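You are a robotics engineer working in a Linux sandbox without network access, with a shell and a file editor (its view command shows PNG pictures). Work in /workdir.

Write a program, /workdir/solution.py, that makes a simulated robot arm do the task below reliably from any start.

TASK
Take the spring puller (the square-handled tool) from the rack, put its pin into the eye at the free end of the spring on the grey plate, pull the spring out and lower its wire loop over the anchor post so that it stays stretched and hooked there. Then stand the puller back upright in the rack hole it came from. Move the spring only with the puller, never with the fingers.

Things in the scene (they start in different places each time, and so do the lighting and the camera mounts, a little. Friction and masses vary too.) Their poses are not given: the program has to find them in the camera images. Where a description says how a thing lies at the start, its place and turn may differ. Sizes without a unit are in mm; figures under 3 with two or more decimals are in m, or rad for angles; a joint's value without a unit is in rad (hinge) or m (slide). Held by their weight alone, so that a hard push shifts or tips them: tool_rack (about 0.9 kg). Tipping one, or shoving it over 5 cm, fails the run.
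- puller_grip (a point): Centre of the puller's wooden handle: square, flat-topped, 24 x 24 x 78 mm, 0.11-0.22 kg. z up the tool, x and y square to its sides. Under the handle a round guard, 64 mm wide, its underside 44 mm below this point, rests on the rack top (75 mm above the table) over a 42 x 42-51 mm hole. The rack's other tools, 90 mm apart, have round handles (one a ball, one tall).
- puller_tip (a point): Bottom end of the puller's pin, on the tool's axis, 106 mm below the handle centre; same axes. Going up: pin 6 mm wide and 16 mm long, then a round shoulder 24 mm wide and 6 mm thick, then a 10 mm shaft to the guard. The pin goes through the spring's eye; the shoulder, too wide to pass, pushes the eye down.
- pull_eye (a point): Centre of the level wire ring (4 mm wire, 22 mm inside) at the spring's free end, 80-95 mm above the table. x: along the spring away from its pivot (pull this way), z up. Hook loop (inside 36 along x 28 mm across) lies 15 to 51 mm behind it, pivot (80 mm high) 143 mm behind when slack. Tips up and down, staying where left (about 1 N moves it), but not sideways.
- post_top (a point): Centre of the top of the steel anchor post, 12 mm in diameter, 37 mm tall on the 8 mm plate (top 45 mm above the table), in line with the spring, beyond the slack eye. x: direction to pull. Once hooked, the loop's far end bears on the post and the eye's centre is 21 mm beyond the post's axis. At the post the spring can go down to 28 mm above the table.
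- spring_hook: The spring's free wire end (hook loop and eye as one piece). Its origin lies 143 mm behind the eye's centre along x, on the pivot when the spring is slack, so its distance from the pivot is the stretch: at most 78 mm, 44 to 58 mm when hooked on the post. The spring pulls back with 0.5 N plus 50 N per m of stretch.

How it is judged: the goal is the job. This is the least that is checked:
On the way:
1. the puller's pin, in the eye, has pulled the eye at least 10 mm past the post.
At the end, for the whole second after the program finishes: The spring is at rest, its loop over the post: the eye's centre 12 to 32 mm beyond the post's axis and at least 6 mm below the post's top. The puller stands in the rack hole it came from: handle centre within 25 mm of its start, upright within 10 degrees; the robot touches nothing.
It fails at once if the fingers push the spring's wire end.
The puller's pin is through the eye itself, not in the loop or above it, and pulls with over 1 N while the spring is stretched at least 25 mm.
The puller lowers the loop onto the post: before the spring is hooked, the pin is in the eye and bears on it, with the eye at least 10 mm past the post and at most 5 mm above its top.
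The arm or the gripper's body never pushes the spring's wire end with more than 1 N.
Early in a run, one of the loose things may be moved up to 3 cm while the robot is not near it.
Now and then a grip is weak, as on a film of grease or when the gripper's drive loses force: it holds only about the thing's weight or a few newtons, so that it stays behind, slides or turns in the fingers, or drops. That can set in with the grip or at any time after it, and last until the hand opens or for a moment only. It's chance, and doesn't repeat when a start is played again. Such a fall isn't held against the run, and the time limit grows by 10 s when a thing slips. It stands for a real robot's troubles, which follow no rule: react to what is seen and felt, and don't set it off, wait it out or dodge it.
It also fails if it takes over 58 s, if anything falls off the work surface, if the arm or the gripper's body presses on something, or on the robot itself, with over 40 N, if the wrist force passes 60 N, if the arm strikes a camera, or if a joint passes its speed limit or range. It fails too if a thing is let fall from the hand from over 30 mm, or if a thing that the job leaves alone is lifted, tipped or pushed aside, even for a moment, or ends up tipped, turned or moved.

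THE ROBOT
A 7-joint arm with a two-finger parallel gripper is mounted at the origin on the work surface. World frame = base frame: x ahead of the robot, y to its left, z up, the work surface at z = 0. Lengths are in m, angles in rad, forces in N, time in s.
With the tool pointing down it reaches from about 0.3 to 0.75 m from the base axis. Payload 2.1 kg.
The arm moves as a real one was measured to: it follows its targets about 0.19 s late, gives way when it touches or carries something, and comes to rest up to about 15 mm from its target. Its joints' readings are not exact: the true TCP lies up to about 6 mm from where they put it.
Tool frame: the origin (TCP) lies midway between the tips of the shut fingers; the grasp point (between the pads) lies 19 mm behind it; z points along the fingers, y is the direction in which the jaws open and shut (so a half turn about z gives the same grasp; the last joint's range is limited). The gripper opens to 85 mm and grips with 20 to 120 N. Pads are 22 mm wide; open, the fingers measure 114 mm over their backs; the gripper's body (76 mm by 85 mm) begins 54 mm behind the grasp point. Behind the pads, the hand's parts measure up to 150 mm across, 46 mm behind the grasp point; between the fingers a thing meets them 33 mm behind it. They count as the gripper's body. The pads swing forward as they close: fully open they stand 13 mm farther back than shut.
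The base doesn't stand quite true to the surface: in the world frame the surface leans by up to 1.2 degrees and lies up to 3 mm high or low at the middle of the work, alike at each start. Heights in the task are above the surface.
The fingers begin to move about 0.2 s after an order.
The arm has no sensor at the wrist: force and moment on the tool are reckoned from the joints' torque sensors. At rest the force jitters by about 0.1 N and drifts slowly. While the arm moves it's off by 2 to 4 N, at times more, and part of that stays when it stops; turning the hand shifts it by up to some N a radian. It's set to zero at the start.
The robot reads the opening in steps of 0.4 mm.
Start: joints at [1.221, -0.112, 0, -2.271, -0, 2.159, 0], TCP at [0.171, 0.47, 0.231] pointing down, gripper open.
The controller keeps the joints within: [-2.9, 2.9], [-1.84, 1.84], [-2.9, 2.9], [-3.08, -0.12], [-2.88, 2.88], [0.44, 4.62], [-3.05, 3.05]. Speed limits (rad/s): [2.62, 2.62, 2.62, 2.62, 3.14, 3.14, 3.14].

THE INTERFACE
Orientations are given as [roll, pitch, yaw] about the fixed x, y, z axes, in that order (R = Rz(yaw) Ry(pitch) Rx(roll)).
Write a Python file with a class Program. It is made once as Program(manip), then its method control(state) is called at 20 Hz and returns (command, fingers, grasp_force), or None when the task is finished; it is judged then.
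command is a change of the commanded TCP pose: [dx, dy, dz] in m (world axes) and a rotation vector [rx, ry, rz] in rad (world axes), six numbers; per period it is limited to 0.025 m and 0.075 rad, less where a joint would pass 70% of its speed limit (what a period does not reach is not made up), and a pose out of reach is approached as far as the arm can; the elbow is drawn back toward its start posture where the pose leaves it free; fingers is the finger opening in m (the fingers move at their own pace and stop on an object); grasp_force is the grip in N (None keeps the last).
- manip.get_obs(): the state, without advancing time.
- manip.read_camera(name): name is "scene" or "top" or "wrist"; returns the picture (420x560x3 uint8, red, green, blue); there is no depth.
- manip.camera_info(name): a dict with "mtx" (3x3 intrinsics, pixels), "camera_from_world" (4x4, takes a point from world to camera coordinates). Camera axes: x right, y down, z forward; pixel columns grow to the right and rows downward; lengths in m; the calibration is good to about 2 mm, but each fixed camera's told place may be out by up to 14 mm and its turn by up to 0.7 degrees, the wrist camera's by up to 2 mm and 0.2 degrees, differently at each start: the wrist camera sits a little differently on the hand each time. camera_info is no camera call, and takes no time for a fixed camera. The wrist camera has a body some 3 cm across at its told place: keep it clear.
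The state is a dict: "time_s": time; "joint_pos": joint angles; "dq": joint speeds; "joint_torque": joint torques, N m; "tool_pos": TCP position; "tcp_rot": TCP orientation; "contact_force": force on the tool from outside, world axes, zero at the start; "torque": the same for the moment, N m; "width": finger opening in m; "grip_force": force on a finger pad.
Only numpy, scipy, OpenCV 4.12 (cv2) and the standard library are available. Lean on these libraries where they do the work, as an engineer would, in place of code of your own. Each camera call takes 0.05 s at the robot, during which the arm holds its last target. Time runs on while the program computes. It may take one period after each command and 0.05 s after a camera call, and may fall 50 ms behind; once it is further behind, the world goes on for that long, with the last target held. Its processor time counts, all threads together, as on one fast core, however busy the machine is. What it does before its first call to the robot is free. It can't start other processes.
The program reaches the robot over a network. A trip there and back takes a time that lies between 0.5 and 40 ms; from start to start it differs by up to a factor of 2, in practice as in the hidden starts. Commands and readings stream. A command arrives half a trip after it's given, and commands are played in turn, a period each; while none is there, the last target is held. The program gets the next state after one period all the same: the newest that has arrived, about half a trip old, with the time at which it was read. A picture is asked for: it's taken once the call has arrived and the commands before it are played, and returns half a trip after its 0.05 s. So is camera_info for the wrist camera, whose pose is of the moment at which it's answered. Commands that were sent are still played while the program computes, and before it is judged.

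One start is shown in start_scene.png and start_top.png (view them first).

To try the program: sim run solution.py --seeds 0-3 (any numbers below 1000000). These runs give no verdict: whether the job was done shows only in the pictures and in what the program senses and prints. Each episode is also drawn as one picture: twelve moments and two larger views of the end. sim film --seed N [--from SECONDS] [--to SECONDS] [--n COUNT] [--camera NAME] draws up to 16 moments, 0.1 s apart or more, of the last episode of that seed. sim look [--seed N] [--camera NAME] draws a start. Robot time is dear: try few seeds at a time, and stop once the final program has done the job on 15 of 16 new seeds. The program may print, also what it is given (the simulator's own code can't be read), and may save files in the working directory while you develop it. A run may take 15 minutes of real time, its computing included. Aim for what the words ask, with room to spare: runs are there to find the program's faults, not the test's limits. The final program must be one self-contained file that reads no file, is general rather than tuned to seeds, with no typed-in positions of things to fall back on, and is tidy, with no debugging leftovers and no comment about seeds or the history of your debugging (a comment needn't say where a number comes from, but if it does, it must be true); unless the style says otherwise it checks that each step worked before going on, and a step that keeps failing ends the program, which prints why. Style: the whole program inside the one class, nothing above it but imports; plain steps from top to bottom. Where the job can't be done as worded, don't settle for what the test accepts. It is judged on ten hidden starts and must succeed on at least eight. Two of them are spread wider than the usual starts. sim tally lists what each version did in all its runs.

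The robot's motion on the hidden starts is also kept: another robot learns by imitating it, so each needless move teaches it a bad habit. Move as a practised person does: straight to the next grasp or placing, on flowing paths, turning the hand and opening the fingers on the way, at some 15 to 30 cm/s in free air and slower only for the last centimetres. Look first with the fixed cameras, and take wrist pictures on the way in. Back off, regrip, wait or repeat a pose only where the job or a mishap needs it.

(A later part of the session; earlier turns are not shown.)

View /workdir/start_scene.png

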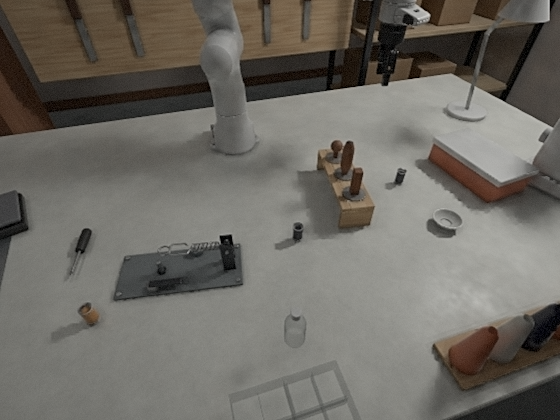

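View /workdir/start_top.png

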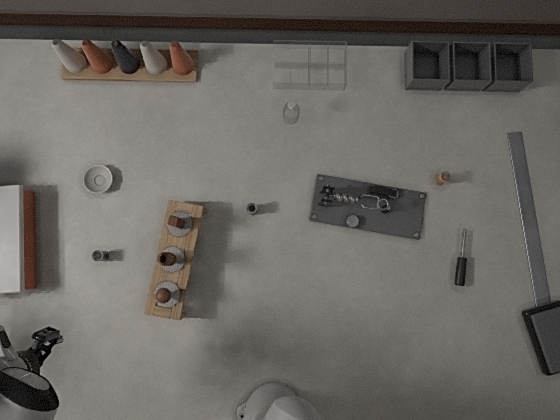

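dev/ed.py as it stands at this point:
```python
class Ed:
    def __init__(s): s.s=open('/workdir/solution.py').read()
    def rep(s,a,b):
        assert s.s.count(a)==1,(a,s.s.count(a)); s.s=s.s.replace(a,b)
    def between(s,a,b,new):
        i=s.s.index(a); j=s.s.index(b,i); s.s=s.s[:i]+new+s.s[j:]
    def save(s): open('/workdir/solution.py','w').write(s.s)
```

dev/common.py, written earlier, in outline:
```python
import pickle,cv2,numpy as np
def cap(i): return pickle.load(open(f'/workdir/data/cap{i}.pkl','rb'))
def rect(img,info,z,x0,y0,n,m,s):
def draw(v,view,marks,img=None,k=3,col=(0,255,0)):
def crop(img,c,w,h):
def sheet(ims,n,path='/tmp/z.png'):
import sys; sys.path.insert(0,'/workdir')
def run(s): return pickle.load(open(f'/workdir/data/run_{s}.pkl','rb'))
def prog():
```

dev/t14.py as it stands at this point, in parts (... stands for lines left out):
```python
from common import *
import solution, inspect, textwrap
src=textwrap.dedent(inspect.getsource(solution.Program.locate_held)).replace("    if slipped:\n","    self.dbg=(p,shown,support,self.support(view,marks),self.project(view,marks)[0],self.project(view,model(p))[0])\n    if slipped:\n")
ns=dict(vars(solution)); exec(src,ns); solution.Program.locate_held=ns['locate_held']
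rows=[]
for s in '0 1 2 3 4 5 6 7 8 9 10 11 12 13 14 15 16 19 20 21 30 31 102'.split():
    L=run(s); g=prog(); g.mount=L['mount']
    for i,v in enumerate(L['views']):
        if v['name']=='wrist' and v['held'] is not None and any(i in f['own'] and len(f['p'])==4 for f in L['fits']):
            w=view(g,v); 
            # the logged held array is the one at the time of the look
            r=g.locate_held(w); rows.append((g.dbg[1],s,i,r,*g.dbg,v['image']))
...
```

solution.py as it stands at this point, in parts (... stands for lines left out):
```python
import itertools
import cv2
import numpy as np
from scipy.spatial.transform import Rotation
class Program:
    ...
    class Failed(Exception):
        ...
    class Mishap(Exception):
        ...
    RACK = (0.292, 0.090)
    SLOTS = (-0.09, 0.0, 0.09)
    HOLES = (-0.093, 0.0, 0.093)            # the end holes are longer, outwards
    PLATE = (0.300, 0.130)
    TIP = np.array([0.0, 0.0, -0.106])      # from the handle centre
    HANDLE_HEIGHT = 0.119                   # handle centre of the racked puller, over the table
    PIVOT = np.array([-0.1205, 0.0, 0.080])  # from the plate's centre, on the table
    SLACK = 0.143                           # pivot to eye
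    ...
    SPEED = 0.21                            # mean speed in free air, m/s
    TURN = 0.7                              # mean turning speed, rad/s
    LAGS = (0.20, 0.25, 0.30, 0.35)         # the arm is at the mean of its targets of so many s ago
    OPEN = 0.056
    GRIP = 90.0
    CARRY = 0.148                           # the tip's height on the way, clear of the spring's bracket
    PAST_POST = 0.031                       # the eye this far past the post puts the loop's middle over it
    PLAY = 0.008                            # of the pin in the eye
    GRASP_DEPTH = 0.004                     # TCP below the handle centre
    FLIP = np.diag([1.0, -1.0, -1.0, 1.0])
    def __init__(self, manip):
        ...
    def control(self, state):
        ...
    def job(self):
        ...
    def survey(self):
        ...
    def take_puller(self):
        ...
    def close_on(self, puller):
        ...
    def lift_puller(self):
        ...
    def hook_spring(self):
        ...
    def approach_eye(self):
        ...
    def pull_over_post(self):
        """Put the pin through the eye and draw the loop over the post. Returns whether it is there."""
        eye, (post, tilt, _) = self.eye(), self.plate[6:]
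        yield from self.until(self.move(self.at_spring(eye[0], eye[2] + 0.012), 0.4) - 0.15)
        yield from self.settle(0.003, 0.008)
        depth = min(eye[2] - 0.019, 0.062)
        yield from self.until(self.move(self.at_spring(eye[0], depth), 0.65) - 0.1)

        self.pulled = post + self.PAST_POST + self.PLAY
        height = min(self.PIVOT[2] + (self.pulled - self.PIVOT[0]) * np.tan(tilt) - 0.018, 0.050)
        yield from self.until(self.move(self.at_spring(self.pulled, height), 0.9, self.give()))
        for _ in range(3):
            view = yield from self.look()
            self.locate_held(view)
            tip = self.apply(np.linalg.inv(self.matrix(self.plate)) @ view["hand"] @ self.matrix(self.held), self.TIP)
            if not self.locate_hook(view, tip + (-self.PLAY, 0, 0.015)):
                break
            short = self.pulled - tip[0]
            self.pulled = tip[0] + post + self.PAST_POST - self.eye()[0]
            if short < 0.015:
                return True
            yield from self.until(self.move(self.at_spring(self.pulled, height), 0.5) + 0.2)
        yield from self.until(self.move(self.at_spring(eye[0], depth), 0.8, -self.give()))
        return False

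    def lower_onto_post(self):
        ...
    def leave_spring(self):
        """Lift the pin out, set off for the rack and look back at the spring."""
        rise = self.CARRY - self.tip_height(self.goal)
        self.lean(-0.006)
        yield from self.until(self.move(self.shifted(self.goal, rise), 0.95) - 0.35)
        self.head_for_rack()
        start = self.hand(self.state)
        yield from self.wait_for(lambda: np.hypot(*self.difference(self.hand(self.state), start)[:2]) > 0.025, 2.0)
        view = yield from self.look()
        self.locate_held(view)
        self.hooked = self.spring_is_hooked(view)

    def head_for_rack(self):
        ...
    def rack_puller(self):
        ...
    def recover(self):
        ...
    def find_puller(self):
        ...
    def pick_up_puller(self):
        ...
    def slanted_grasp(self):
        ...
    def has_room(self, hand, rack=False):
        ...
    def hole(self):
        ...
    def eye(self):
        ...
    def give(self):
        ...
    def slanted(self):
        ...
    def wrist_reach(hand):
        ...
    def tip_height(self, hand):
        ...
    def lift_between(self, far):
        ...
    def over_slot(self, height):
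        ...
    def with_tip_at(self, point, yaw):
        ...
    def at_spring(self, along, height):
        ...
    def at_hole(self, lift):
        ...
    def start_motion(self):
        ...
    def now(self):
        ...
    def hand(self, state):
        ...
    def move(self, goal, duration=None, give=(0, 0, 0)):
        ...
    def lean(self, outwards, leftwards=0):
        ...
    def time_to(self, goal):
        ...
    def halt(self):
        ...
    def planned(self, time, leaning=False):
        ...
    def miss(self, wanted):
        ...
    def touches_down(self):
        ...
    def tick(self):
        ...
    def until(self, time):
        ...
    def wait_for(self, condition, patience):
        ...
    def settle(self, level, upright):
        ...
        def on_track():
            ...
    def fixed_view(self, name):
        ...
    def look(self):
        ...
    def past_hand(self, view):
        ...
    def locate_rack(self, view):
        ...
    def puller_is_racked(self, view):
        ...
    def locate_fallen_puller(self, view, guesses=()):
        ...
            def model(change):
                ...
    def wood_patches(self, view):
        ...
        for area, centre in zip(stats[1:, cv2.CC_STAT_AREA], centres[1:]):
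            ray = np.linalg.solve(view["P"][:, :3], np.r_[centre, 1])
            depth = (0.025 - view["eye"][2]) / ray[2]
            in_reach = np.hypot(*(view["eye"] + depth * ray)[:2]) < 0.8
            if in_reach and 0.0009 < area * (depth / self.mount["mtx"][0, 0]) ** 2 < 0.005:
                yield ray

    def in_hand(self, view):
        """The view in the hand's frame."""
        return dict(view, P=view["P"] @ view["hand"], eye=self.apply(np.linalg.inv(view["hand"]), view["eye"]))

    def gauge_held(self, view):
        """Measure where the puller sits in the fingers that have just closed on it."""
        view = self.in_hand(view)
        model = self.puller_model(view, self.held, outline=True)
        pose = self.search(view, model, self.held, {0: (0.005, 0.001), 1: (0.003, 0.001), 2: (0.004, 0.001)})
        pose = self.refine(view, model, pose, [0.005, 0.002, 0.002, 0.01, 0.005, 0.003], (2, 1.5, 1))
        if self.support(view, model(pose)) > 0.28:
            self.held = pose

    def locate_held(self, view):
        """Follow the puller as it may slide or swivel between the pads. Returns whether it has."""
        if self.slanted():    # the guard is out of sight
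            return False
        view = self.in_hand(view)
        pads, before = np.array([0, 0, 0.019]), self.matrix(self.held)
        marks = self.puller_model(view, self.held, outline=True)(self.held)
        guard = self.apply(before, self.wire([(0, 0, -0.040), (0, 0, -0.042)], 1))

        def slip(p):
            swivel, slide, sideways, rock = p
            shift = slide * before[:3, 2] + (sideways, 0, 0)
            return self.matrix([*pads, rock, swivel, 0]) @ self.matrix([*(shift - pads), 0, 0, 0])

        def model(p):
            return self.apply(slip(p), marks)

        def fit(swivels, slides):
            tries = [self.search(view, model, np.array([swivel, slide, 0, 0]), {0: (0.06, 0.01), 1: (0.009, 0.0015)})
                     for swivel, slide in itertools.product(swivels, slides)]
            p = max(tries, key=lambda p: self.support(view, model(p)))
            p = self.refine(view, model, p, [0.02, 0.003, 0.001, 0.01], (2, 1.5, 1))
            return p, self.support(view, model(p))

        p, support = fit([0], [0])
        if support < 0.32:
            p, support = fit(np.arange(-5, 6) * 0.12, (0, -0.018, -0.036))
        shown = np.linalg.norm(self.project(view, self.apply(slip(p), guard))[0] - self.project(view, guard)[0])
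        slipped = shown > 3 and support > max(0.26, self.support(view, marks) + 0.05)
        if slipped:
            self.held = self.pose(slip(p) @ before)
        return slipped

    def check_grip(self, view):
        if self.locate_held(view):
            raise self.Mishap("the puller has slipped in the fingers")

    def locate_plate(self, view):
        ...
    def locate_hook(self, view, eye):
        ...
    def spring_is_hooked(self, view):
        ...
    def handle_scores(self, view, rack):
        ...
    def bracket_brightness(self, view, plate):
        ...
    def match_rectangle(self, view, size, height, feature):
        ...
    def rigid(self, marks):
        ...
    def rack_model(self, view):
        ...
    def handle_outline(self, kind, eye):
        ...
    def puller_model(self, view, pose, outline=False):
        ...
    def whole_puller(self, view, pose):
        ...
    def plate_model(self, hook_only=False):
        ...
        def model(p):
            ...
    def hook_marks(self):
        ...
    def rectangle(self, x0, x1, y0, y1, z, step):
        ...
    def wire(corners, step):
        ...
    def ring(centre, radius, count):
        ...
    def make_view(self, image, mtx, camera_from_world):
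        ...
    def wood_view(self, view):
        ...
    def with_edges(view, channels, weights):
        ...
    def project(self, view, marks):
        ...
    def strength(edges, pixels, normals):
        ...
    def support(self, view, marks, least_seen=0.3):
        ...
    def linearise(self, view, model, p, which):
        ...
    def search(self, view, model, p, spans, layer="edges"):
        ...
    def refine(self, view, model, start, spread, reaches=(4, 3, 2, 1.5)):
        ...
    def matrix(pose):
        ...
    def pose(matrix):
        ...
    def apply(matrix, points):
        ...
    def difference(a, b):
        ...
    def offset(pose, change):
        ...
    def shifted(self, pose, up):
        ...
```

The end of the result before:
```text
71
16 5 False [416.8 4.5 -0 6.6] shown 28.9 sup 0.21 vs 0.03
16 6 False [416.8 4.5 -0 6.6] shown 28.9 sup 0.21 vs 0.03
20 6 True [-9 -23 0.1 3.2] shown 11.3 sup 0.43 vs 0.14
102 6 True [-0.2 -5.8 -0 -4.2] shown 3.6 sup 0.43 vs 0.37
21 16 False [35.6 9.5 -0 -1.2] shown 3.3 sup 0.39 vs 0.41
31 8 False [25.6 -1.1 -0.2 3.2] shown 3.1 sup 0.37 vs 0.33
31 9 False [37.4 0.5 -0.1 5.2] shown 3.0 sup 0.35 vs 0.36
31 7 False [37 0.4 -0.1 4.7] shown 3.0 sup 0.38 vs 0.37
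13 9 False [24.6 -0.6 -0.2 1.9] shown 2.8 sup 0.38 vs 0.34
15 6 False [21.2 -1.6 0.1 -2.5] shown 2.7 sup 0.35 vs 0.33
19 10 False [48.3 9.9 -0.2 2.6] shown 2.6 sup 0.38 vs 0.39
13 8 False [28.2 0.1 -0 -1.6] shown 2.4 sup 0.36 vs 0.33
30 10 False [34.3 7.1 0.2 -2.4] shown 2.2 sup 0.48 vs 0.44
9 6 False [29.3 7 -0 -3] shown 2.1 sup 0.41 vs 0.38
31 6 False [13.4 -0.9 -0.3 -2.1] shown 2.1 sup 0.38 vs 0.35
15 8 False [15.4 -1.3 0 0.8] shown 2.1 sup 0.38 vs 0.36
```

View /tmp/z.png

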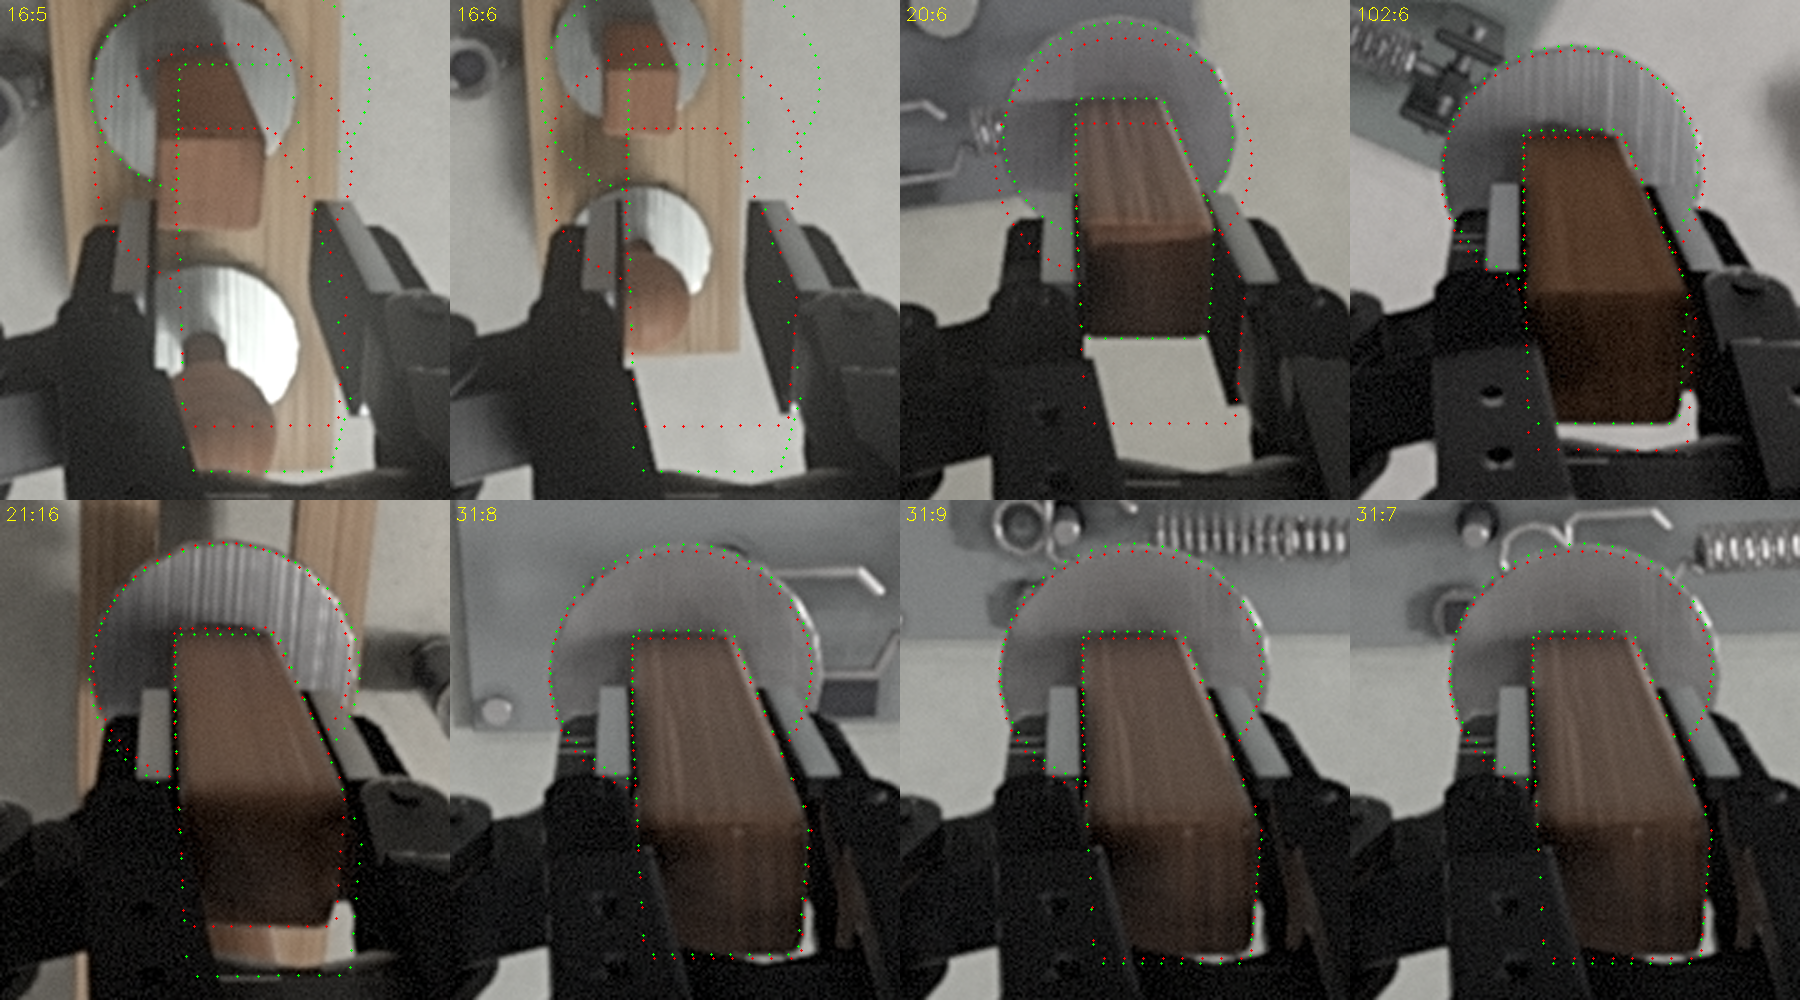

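```bash
cd /workdir/dev; python3 - <<'X'
from ed import Ed
e=Ed()
e.between('''    def in_hand(self''','''    def gauge_held''','''    def in_hand(self, view):
        """The view in the hand's frame, without the palm's edge, which could pass for the far edge of the handle."""
        projection = view["P"] @ view["hand"]
        _, row, depth = self.apply(projection, np.array([0, 0, 0.043]))
        darkens = cv2.Sobel(cv2.GaussianBlur(view["image"][..., 1], (0, 0), 0.8), cv2.CV_32F, 0, 1) < 0
        palm = darkens & (view["edges"][..., 0] < 0)    # level edges with the dark side below
        palm[:int(row / depth)] = False
        eye = self.apply(np.linalg.inv(view["hand"]), view["eye"])
        return dict(view, P=projection, eye=eye, edges=view["edges"] * ~palm[..., None])

''')
e.rep('''Returns whether it has."""
        if self.slanted():    # the guard is out of sight
            return False
''','''Returns how many pixels it has moved."""
        if self.slanted():    # the guard is seen edge-on
            return 0
''')
e.rep('''        slipped = shown > 3 and support > max(0.26, self.support(view, marks) + 0.05)
        if slipped:
            self.held = self.pose(slip(p) @ before)
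        return slipped
''','''        if shown < 3 or support < max(0.26, self.support(view, marks) + 0.05):
            return 0
        self.held = self.pose(slip(p) @ before)
        return shown
''')
e.rep('''        if self.locate_held(view):
            raise''','''        """A small shift is allowed for; a large one calls for a new grip."""
        if self.locate_held(view) > 6:
            raise''')
e.save()
X
cat > t15.py <<'X'
from common import *
import solution, inspect, textwrap
src=textwrap.dedent(inspect.getsource(solution.Program.locate_held)).replace("    if shown < 3","    self.dbg=(p,shown,support,self.support(view,marks))\n    if shown < 3")
ns=dict(vars(solution)); exec(src,ns); solution.Program.locate_held=ns['locate_held']
ims=[]
for s in '7 8 9 10 11 12 13 14 15 16 19 20 21 30 31 102'.split():
    L=run(s); g=prog(); g.mount=L['mount']; H=None
    for i,v in enumerate(L['views']):
        if v['name']!='wrist' or v['held'] is None or abs(v['held'][4])>.3: continue
        F=[f for f in L['fits'] if i in f['own']]
        w=view(g,v)
        if F and len(F[0]['p'])==6 and abs(F[0]['p'][0])<.05:
            g.gauge_held(w); H=g.held.copy(); print('\n',s,i,'prior',np.round(v['held'][:3]*1e3,1),'old',np.round(F[0]['p'][:5]*1e3,1),'new',np.round(H[:5]*1e3,1),end=' | ')
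            wi=g.in_hand(w); im=cv2.resize(v['image'][170:370,220:400,::-1],None,fx=2,fy=2,interpolation=cv2.INTER_CUBIC)
            for u in g.project(wi,g.puller_model(wi,H,True)(H))[0]: cv2.circle(im,tuple(int(x) for x in (u+.5-(220,170))*2),1,(0,255,0),-1)
            cv2.putText(im,f"{s}:{i}",(5,20),0,.6,(0,255,255),1); ims.append(im)
        elif F and len(F[0]['p'])==4 and H is not None:
            g.held=H.copy(); r=g.locate_held(w); print(f"{g.dbg[1]:.1f}/{g.dbg[0][1]*1e3:.0f}"+('!' if r else ''),end=' ')
sheet(ims[:18],6)
X
python3 t15.py
```

View /tmp/z.png

```text

 7 4 prior [-0.1 0 4.7] old [-0.7 -0.6 6.1 -2.4 -5.8] new [-0.6 -0.4 5.9 -2 -5.5] | 
 7 5 prior [-0.4 -0.3 5.4] old [0.4 -0.2 4.8 -2.1 -5.9] new [0.3 -0.1 4.9 -1.7 -6.7] | 
 7 6 prior [-0 -0.2 5.1] old [0.9 0.3 4.1 -3.9 -5.6] new [0 -0.2 5.2 -4.9 -6.8] | 
 7 7 prior [0.4 0 4.6] old [-0.5 -0.7 5.8 -2.1 -5.8] new [-0.5 -0.6 5.8 -2.9 -6.5] | 
 7 8 prior [-0 -0.3 5.2] old [0.7 0.2 4.3 -3.2 -5.6] new [0.2 -0.1 5 -3.4 -6.4] | 
 7 9 prior [0.4 -0.1 4.8] old [-0.5 -0.5 5.8 -4.1 -5.9] new [-0.6 -0.4 6 -4 -6.4] | 
 8 4 prior [-1.3 0 6.1] old [-2.6 -0.9 9.8 6.6 -1] new [-2.5 -0.3 8 -5.6 -1.6] | 
 8 5 prior [-2 -0.4 7.9] old [-2.8 -0.9 8.5 9 -1.1] new [-2.8 -0.5 8.5 1 -1.5] | 
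 8 6 prior [-2.4 -0.7 8.2] old [-2.9 -0.9 8.5 8.8 -1.3] new [-3 -0.5 8.8 1.5 -2.4] | 
 8 7 prior [-2.6 -0.8 8.4] old [-2.9 -0.7 8.8 13.9 -1.3] new [-2.8 -0.6 8.5 11.3 -1.1] | 
 8 8 prior [-2.8 -0.7 8.6] old [-2.6 -0.7 8.6 13 -1.6] new [-2 -0.6 7.6 9.4 -1.9] | 
 8 9 prior [-2.7 -0.7 8.6] old [-2.8 -0.9 15.1 9.8 -1.6] new [-2.3 -0.7 8.3 9.8 -2.4] | 
 9 4 prior [0.2 0 5] old [-0.4 1.9 4.9 -2.2 -16.5] new [-0.5 1.7 3.5 0.3 -16.4] | 2.5/1 1.1/1 2.5/1 1.4/0 2.6/1 2.2/1 
 10 4 prior [-0.3 0 5.7] old [-0.8 -1.5 6.1 2.6 -6.4] new [-0.6 -1.3 5.9 -1 -6.4] | 
 10 5 prior [-0.5 -0.8 5.9] old [-0.2 0.5 5.5 -1.3 -6.2] new [-0.1 -1.2 5.4 -1.2 -7.4] | 
 10 6 prior [-0.3 -0.1 5.7] old [-0.6 -1.3 8.1 2.7 -6.6] new [-0.1 -1.2 5.4 -1.1 -7.8] | 
 10 7 prior [-0.5 -0.7 6.9] old [-0.5 -1.4 5.9 0.8 -6.8] new [-0.1 -1.2 5.3 -2.6 -7] | 
 10 8 prior [-0.5 -1.1 6.4] old [-0 -1.2 5.2 -1.2 -7.1] new [-0.1 -1.2 5.3 -0.4 -7.9] | 
 10 9 prior [-0.3 -1.1 5.8] old [-1.3 -1.6 6.7 6.2 -7.3] new [-0.8 -1.3 7.3 1.2 -7.1] | 
 11 4 prior [-0.1 0 4.8] old [-2.1 0.2 2.2 -0.2 -5.9] new [-2.3 0.1 2.5 0.3 -6.3] | 
 11 5 prior [-1.1 0.1 3.5] old [-2 0.2 2.6 2.9 -6] new [-1.6 0.2 2.1 -0.1 -6.2] | 
 11 6 prior [-1.5 0.2 3] old [-1.4 0.4 1.8 3 -5.8] new [-1.6 1.3 2.2 -1.3 -7.3] | 
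 11 7 prior [-1.5 0.3 2.4] old [-1.4 0.4 1.8 3.8 -5.7] new [-3.4 1 4.4 4.1 -6] | 
 11 8 prior [-1.4 0.4 2.1] old [-3.3 0.4 4.3 4.7 -5.8] new [-3.4 0.9 4.4 3.2 -5.9] | 
 11 9 prior [-2.4 0.4 3.2] old [-0.9 0.4 1.1 1.9 -6.1] new [-0.9 0.1 1.2 3.3 -6.6] | 
 12 4 prior [-0.6 0 4.5] old [-0.1 0.2 4.5 4.4 -1.2] new [0.5 0.4 2.1 1.9 -1.1] | 
 12 5 prior [-0.4 0.1 4.5] old [-0.8 1 4.4 -0.5 -1.2] new [-0.9 1.3 4.2 -0.2 -1.3] | 
 12 6 prior [-0.6 0.6 4.4] old [0.4 0.6 3.4 -3.2 -1.5] new [0.2 0.5 3.6 0.2 -1.5] | 
 12 7 prior [-0.1 0.6 3.9] old [-0.8 0.5 4.8 -2.4 -1.2] new [-0.7 0.4 4.1 2.8 -0.3] | 
 12 8 prior [-0.5 0.6 4.4] old [0.3 0.6 2.9 -1.3 -1.4] new [0 0.5 3.3 0.5 -1.5] | 
 12 9 prior [-0.1 0.6 3.7] old [-0.3 0.1 4.8 -1.3 -1.5] new [0.2 0.4 2.5 0.3 -0.8] | 
 13 4 prior [0.9 0 4.8] old [1 2.1 2.7 5.8 -16.9] new [1.1 2.1 2.6 5.6 -16.8] | 0.4/0 1.6/-1 0.5/0 2.6/-0 2.7/-1 0.1/-1 
 14 4 prior [0.2 0 5.5] old [0 1.1 5.1 0.3 -20.9] new [0 1.1 5.1 0.3 -20.9] | 0.4/0 1.0/1 0.7/1 1.3/0 
 15 4 prior [0 0 4.9] old [-0 -1.4 2.5 3 -8] new [-0.2 -1.4 3.3 3.8 -7.4] | 0.1/-2 2.9/-2 0.4/-1 2.2/-2 
 16 4 prior [-0.3 0 5.8] old [0 0.6 3.8 -2.8 -16.9] new [0 0.6 3.8 -2.9 -16.9] | 31.0/-11 
 16 10 prior [-0.3 0 5.4] old [0.9 -0 3.8 1 -15] new [1 -0 3.7 1 -14.9] | 0.8/-0 0.2/-0 0.8/-0 0.9/-0 1.0/0 0.4/-0 
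 19 4 prior [0.3 0 5] old [0.7 -0.8 3.5 3.9 -15.2] new [0.7 -0.8 3.5 3.9 -15.2] | 1.0/-0 0.9/0 1.0/0 1.3/0 1.2/0 1.2/0 
 20 4 prior [-1 0 4.3] old [-0.2 0.6 2.7 0.5 6.3] new [-0.2 0.6 2.7 0.6 6.3] | 1.9/-0 11.3/-23! 11.2/-13! 
 20 11 prior [0.7 0 5] old [1 0.1 3.3 -2.7 -17.2] new [0.9 0.2 3.3 -3.2 -17.1] | 0.2/0 0.2/1 0.2/0 0.9/0 0.8/0 0.3/0 
 21 4 prior [-0.1 0 3.3] old [0.5 0.7 1.6 5.7 -3.7] new [0.5 0.7 1.6 5.8 -3.7] | 0.4/-0 
 21 15 prior [0.7 0 4.6] old [0.3 0.4 3.4 -4.5 -10.3] new [0.3 0.4 3.4 -4.5 -10.3] | 1.0/0 1.5/1 1.4/1 1.7/0 1.3/0 1.6/-1 
 30 4 prior [-0.4 0 4.8] old [-0.5 1 4.5 1.1 -10.6] new [-0.5 1 4.4 1.1 -10.6] | 1.6/-0 1.0/7 0.9/0 1.6/6 0.6/0 2.0/6 
 31 4 prior [-0.1 0 7.3] old [1.9 1.9 7.8 -0.9 6.7] new [1.9 2 7.4 -2.3 6.2] | 0.6/2 1.9/-1 2.9/-1 3.0/-1 0.6/0 1.7/1 
 102 4 prior [0.8 0 5.6] old [0.7 -0.2 8.2 7.5 -18.8] new [0.7 -0.1 7.6 5.4 -19.7] | 1.2/-5 3.3/-5! 2.7/-5 
 102 11 prior [1.1 0 4.4] old [1.9 -0 5.9 8.8 -15.9] new [2.4 0.3 2.2 6.5 -17.4] | 1.5/5 1.5/-1 1.5/0 0.8/6 1.4/0 1.2/5
```

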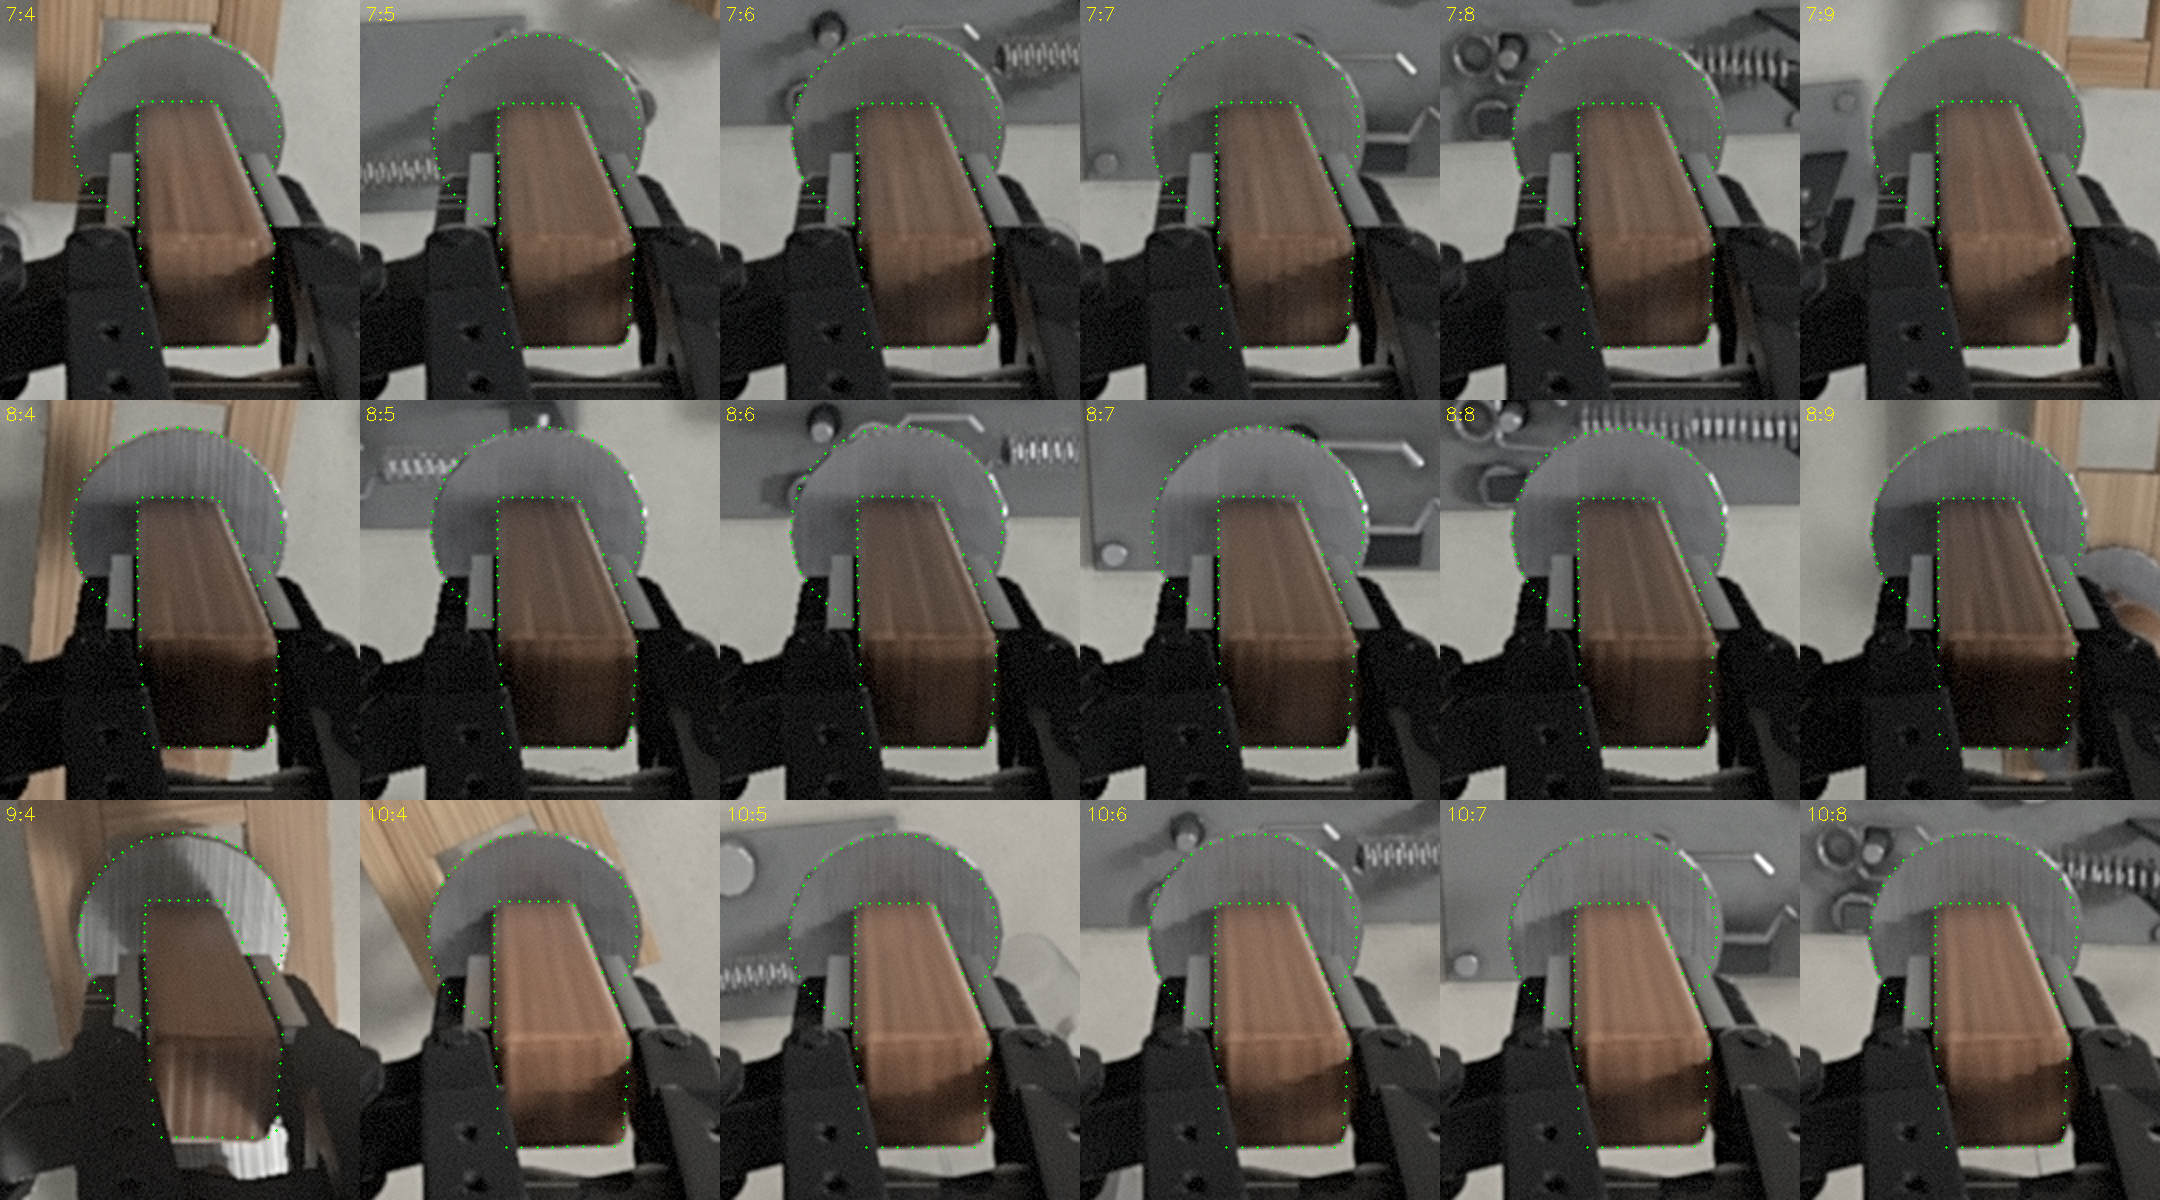

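```bash
cd /workdir; awk 'length>120{print FILENAME":"FNR": "length}' solution.py; sim run solution.py --seeds 104-107 | grep -v drawn; sim tally | tail -1
```

```text
seed 104: ran (16.58 s, 0.12 s of it while the program computed)
  peaks (forces smoothed over 0.04 s; joint_speed as a share of its limit): {'wrist_N': 6.17, 'joint_speed': 0.31}
  printed:
    Done: the eye was seen 23 mm past the post, 31 mm high; puller racked.
seed 105: ran (16.77 s, 0.12 s of it while the program computed)
  peaks (forces smoothed over 0.04 s; joint_speed as a share of its limit): {'wrist_N': 3.86, 'joint_speed': 0.18}
  printed:
    Done: the eye was seen 21 mm past the post, 31 mm high; puller racked.
seed 106: ran (17.56 s, 0.12 s of it while the program computed)
  peaks (forces smoothed over 0.04 s; joint_speed as a share of its limit): {'wrist_N': 5.3, 'joint_speed': 0.2}
  printed:
    Done: the eye was seen 21 mm past the post, 23 mm high; puller racked.
seed 107: ran (16.52 s, 0.1 s of it while the program computed)
  peaks (forces smoothed over 0.04 s; joint_speed as a share of its limit): {'wrist_N': 6.42, 'joint_speed': 0.36}
  printed:
    Done: the eye was seen 21 mm past the post, 29 mm high; puller racked.
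4 run
version 51, solution.py as it stands: 4 runs, on seeds 104-107; peak wrist force 6 N, highest fall 0 mm, largest shift of a thing to be left alone 5 mm
```

```bash
cd /workdir; sim run solution.py --seeds 108-113 | grep -v drawn; sim tally | tail -1; ls pics | grep -E "_(10[4-9]|11[0-9])\.png"
```

```text
seed 108: ran (15.97 s, 0.1 s of it while the program computed)
  peaks (forces smoothed over 0.04 s; joint_speed as a share of its limit): {'wrist_N': 7.86, 'joint_speed': 0.19}
  printed:
    Done: the eye was seen 20 mm past the post, 33 mm high; puller racked.
seed 109: ran (18.32 s, 0.12 s of it while the program computed)
  peaks (forces smoothed over 0.04 s; joint_speed as a share of its limit): {'wrist_N': 3.58, 'joint_speed': 0.24}
  printed:
    Done: the eye was seen 21 mm past the post, 32 mm high; puller racked.
seed 110: ran (16.37 s, 0.16 s of it while the program computed)
  peaks (forces smoothed over 0.04 s; joint_speed as a share of its limit): {'wrist_N': 5.17, 'joint_speed': 0.26}
  printed:
    Done: the eye was seen 21 mm past the post, 31 mm high; puller racked.
seed 111: ran (18.22 s, 0.1 s of it while the program computed)
  peaks (forces smoothed over 0.04 s; joint_speed as a share of its limit): {'wrist_N': 3.58, 'joint_speed': 0.29}
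  printed:
    Done: the eye was seen 21 mm past the post, 30 mm high; puller racked.
seed 112: ran (17.61 s, 0.12 s of it while the program computed)
  peaks (forces smoothed over 0.04 s; joint_speed as a share of its limit): {'wrist_N': 3.38, 'joint_speed': 0.39}
  printed:
    Done: the eye was seen 21 mm past the post, 31 mm high; puller racked.
seed 113: ran (17.73 s, 0.12 s of it while the program computed)
  peaks (forces smoothed over 0.04 s; joint_speed as a share of its limit): {'wrist_N': 5.67, 'joint_speed': 0.25}
  printed:
    Done: the eye was seen 21 mm past the post, 30 mm high; puller racked.
6 run
version 51, solution.py as it stands: 10 runs, on seeds 104-113; peak wrist force 8 N, highest fall 2 mm, largest shift of a thing to be left alone 8 mm
film_71_104.png
film_71_105.png
film_71_106.png
film_71_107.png
film_77_108.png
film_77_109.png
film_77_110.png
film_77_111.png
film_77_112.png
film_77_113.png
```

```bash
cd /workdir; sim run solution.py --seeds 114-119 | grep -v drawn; sim tally | tail -1
```

```text
seed 114: ran (19.02 s, 0.11 s of it while the program computed)
  peaks (forces smoothed over 0.04 s; joint_speed as a share of its limit): {'wrist_N': 3.97, 'joint_speed': 0.38}
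  printed:
    Done: the eye was seen 21 mm past the post, 31 mm high; puller racked.
seed 115: ran (18.89 s, 0.1 s of it while the program computed)
  peaks (forces smoothed over 0.04 s; joint_speed as a share of its limit): {'wrist_N': 3.22, 'joint_speed': 0.35}
  printed:
    Done: the eye was seen 20 mm past the post, 33 mm high; puller racked.
seed 116: ran (17.36 s, 0.12 s of it while the program computed)
  peaks (forces smoothed over 0.04 s; joint_speed as a share of its limit): {'wrist_N': 8.04, 'joint_speed': 0.38}
  printed:
    Done: the eye was seen 21 mm past the post, 28 mm high; puller racked.
seed 117: ran (16.41 s, 0.13 s of it while the program computed)
  peaks (forces smoothed over 0.04 s; joint_speed as a share of its limit): {'wrist_N': 5.64, 'joint_speed': 0.17}
  printed:
    Done: the eye was seen 22 mm past the post, 30 mm high; puller racked.
seed 118: ran (18.77 s, 0.11 s of it while the program computed)
  peaks (forces smoothed over 0.04 s; joint_speed as a share of its limit): {'wrist_N': 6.63, 'joint_speed': 0.35}
  printed:
    Done: the eye was seen 19 mm past the post, 29 mm high; puller racked.
seed 119: ran (17.3 s, 0.17 s of it while the program computed)
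  peaks (forces smoothed over 0.04 s; joint_speed as a share of its limit): {'wrist_N': 6.66, 'joint_speed': 0.28}
  printed:
    Done: the eye was seen 24 mm past the post, 32 mm high; puller racked.
6 run
version 51, solution.py as it stands: 16 runs, on seeds 104-119; peak wrist force 8 N, highest fall 2 mm, largest shift of a thing to be left alone 8 mm
```

```bash
cd /workdir; python3 - <<'X'
import cv2,glob,numpy as np
A=[];B=[]
for s in range(104,120):
    im=cv2.imread(glob.glob(f'pics/film_*_{s}.png')[-1])
    w=im[675:,:600][110:400,170:470].copy(); cv2.putText(w,str(s),(5,20),0,.7,(0,255,255),2); A.append(w)
    t=im[675:,600:]
    t=cv2.resize(t[110:350,200:500],None,fx=1.8,fy=1.8,interpolation=cv2.INTER_CUBIC); cv2.putText(t,str(s),(5,20),0,.7,(0,255,255),2); B.append(t)
cv2.imwrite('/tmp/a.png',np.vstack([np.hstack(A[i:i+4]) for i in range(0,16,4)]))
cv2.imwrite('/tmp/b.png',np.vstack([np.hstack(B[i:i+4]) for i in range(0,16,4)]))
X
sim film --seed 106 --from 9 --to 13.5 --n 16 --camera wrist
```

View /tmp/a.png

View /tmp/b.png

```text
picture: /workdir/pics/part_1_106.png
```

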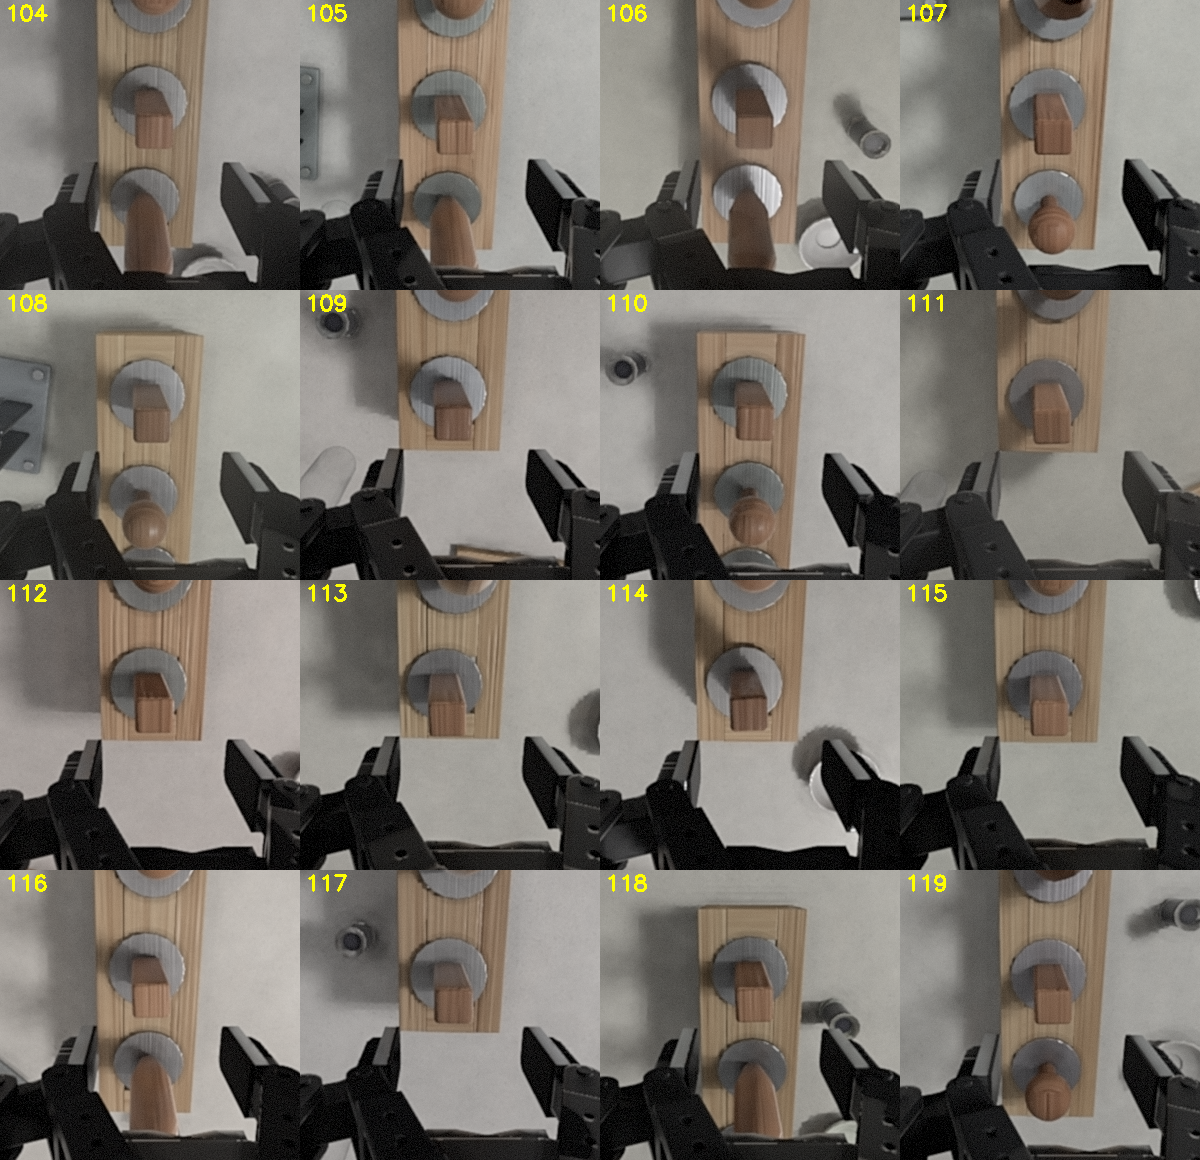

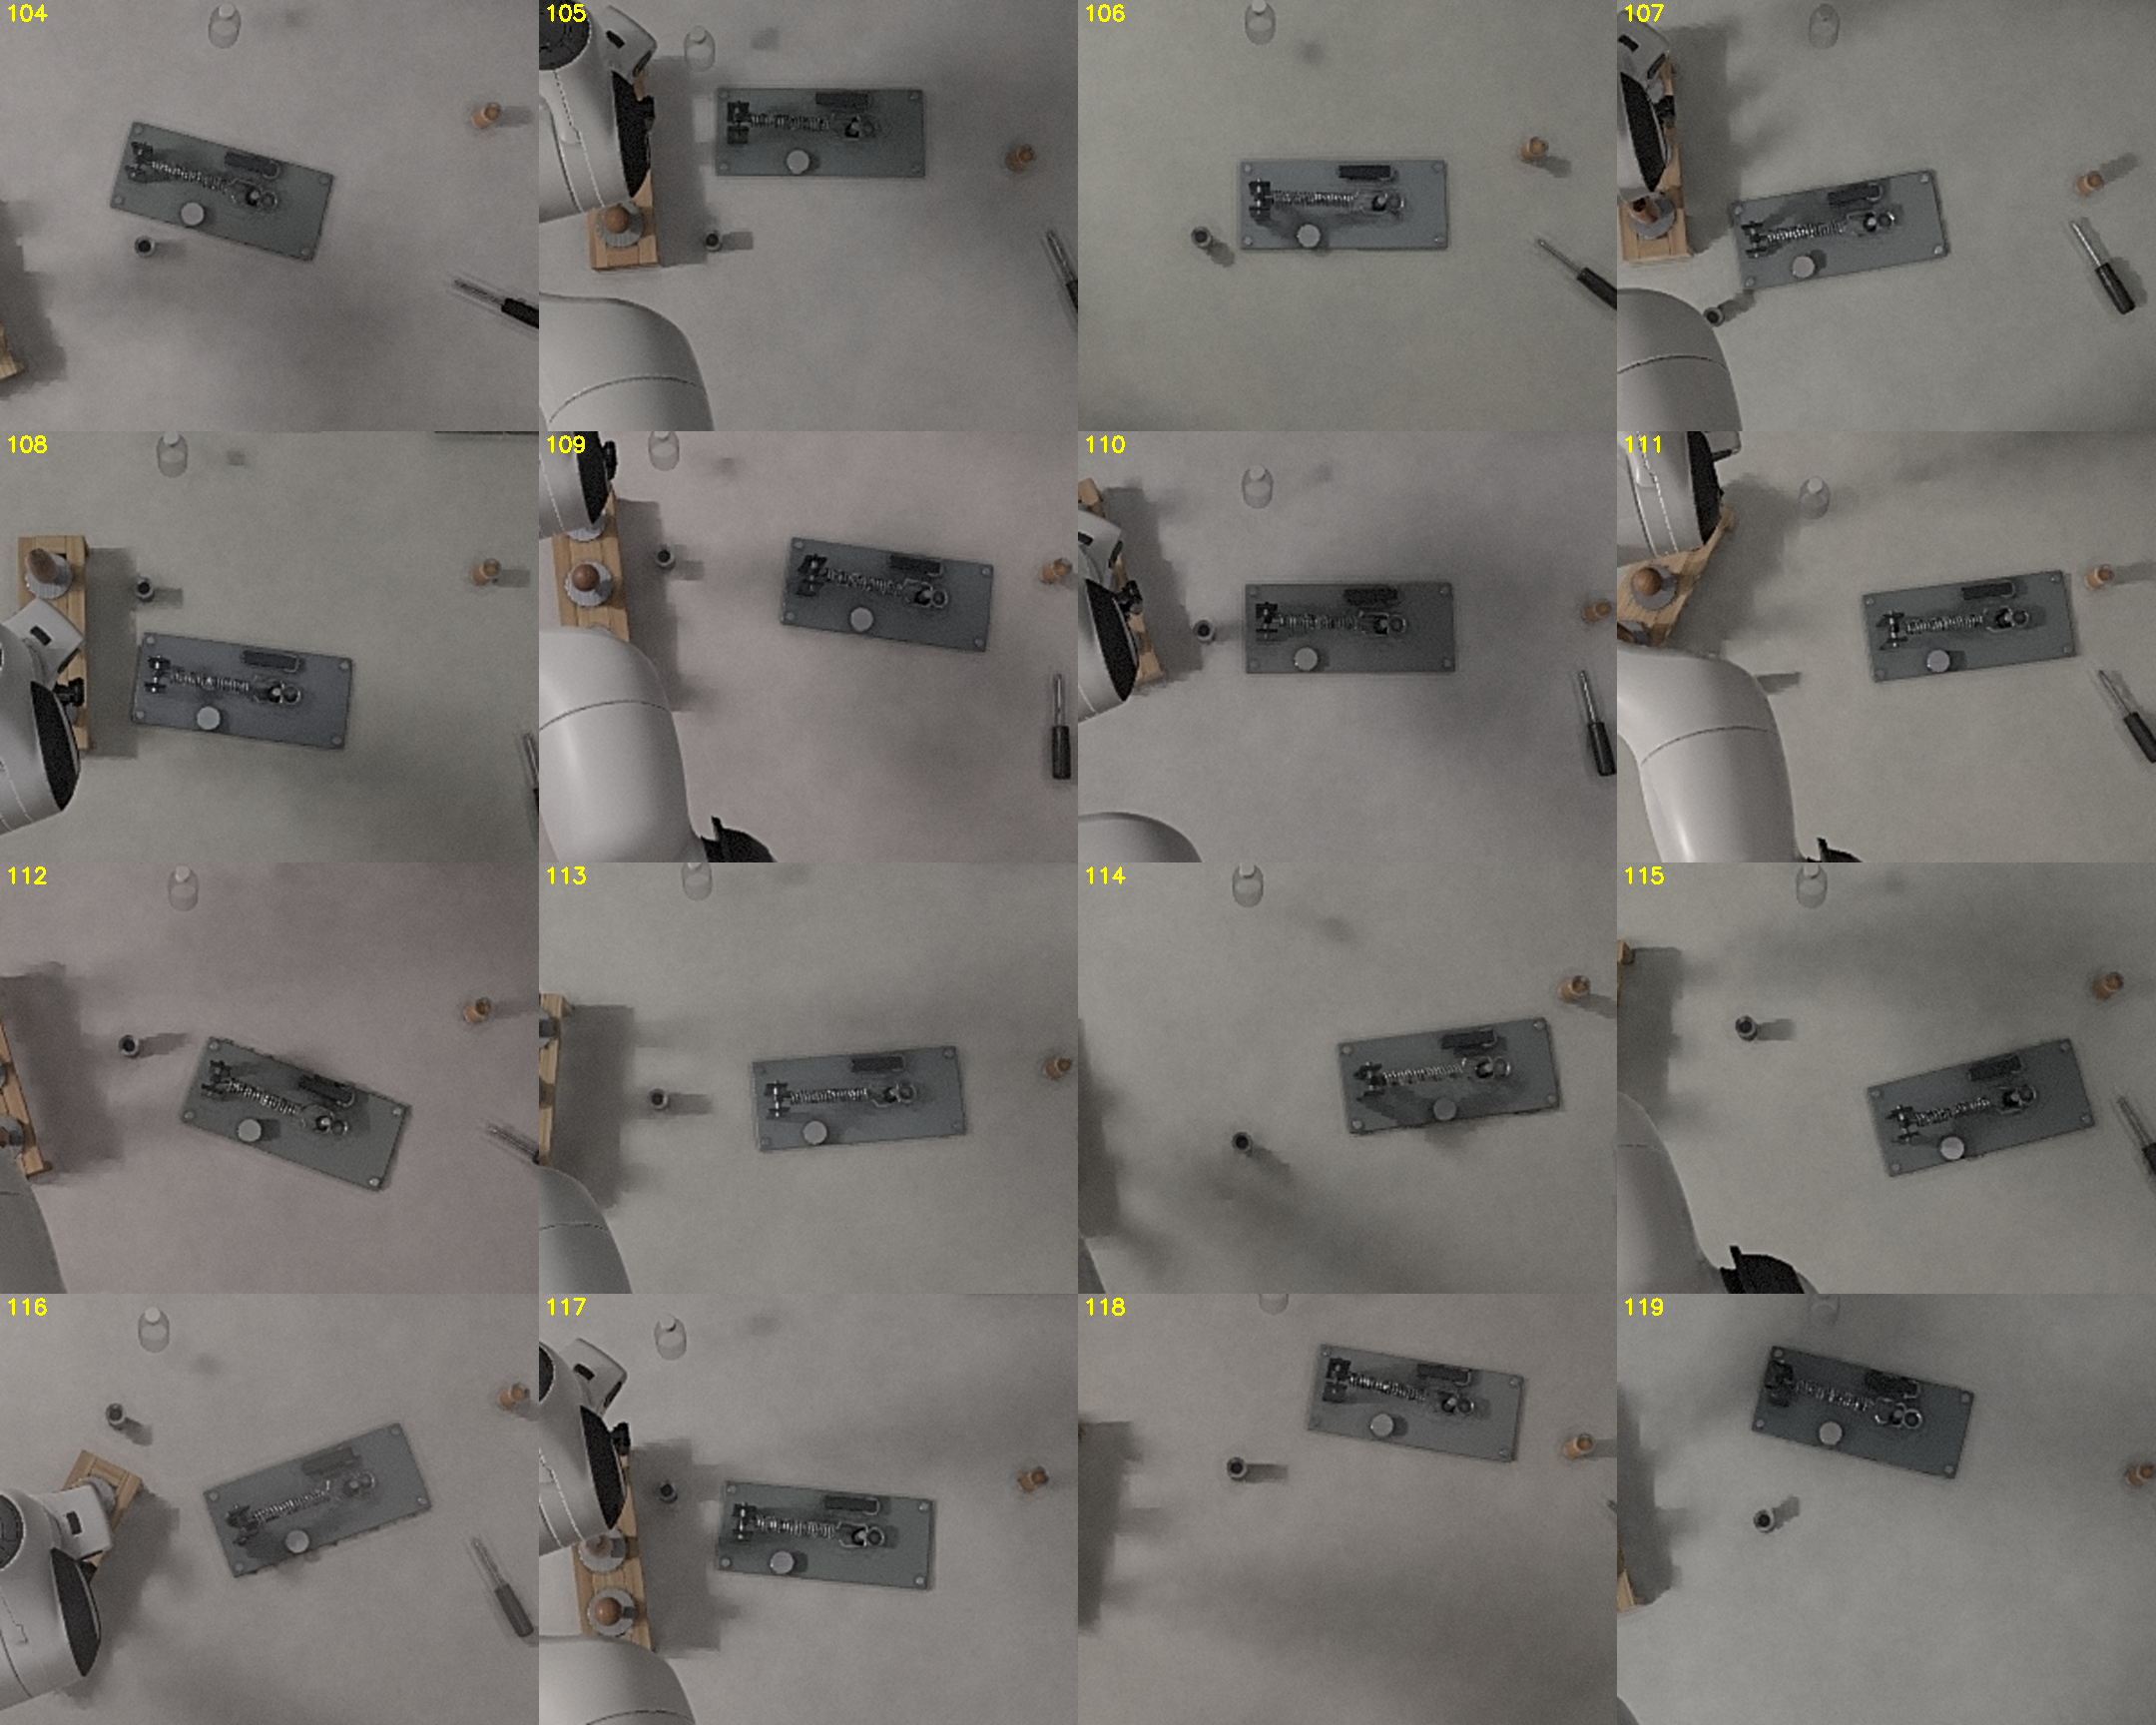

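```bash
cd /workdir; grep -nEi "seed|debug|todo|open\(|pickle" solution.py; grep -n "print(" solution.py; grep -nE "^[^ ]" solution.py; wc -l solution.py; sim tally | tail -9
```

```text
56:            print(f"Stopped: {why}")
77:                print(f"Done: the eye was seen {past:.0f} mm past the post, {height:.0f} mm high; puller racked.")
80:                print(f"Mishap at {self.now():.1f} s: {why}")
167:            print("The spring is not hooked; trying again.")
258:            print("The puller does not go into the hole; trying again.")
1:import itertools
3:import cv2
4:import numpy as np
5:from scipy.spatial.transform import Rotation
8:class Program:
952 solution.py
version 43, dev/w_13.py: 1 runs, on seeds 13; peak wrist force 6 N, highest fall 0 mm, largest shift of a thing to be left alone 3 mm
version 44, dev/w_20.py: 1 runs, on seeds 20; peak wrist force 6 N, highest fall 1 mm, largest shift of a thing to be left alone 4 mm
version 45, dev/w_21.py: 1 runs, on seeds 21; peak wrist force 5 N, highest fall 109 mm, largest shift of a thing to be left alone 414 mm
version 46, dev/w_21.py: 1 runs, on seeds 21; peak wrist force 6 N, highest fall 101 mm, largest shift of a thing to be left alone 75 mm
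version 47, dev/w_30.py: 1 runs, on seeds 30; peak wrist force 6 N, highest fall 0 mm, largest shift of a thing to be left alone 8 mm
version 48, dev/w_31.py: 1 runs, on seeds 31; peak wrist force 4 N, highest fall 0 mm, largest shift of a thing to be left alone 1 mm
version 49, solution.py: 4 runs, on seeds 100-103; peak wrist force 7 N, highest fall 1 mm, largest shift of a thing to be left alone 7 mm
version 50, dev/w_102.py: 1 runs, on seeds 102; peak wrist force 5 N, highest fall 3 mm, largest shift of a thing to be left alone 7 mm
version 51, solution.py as it stands: 16 runs, on seeds 104-119; peak wrist force 8 N, highest fall 2 mm, largest shift of a thing to be left alone 8 mm
```

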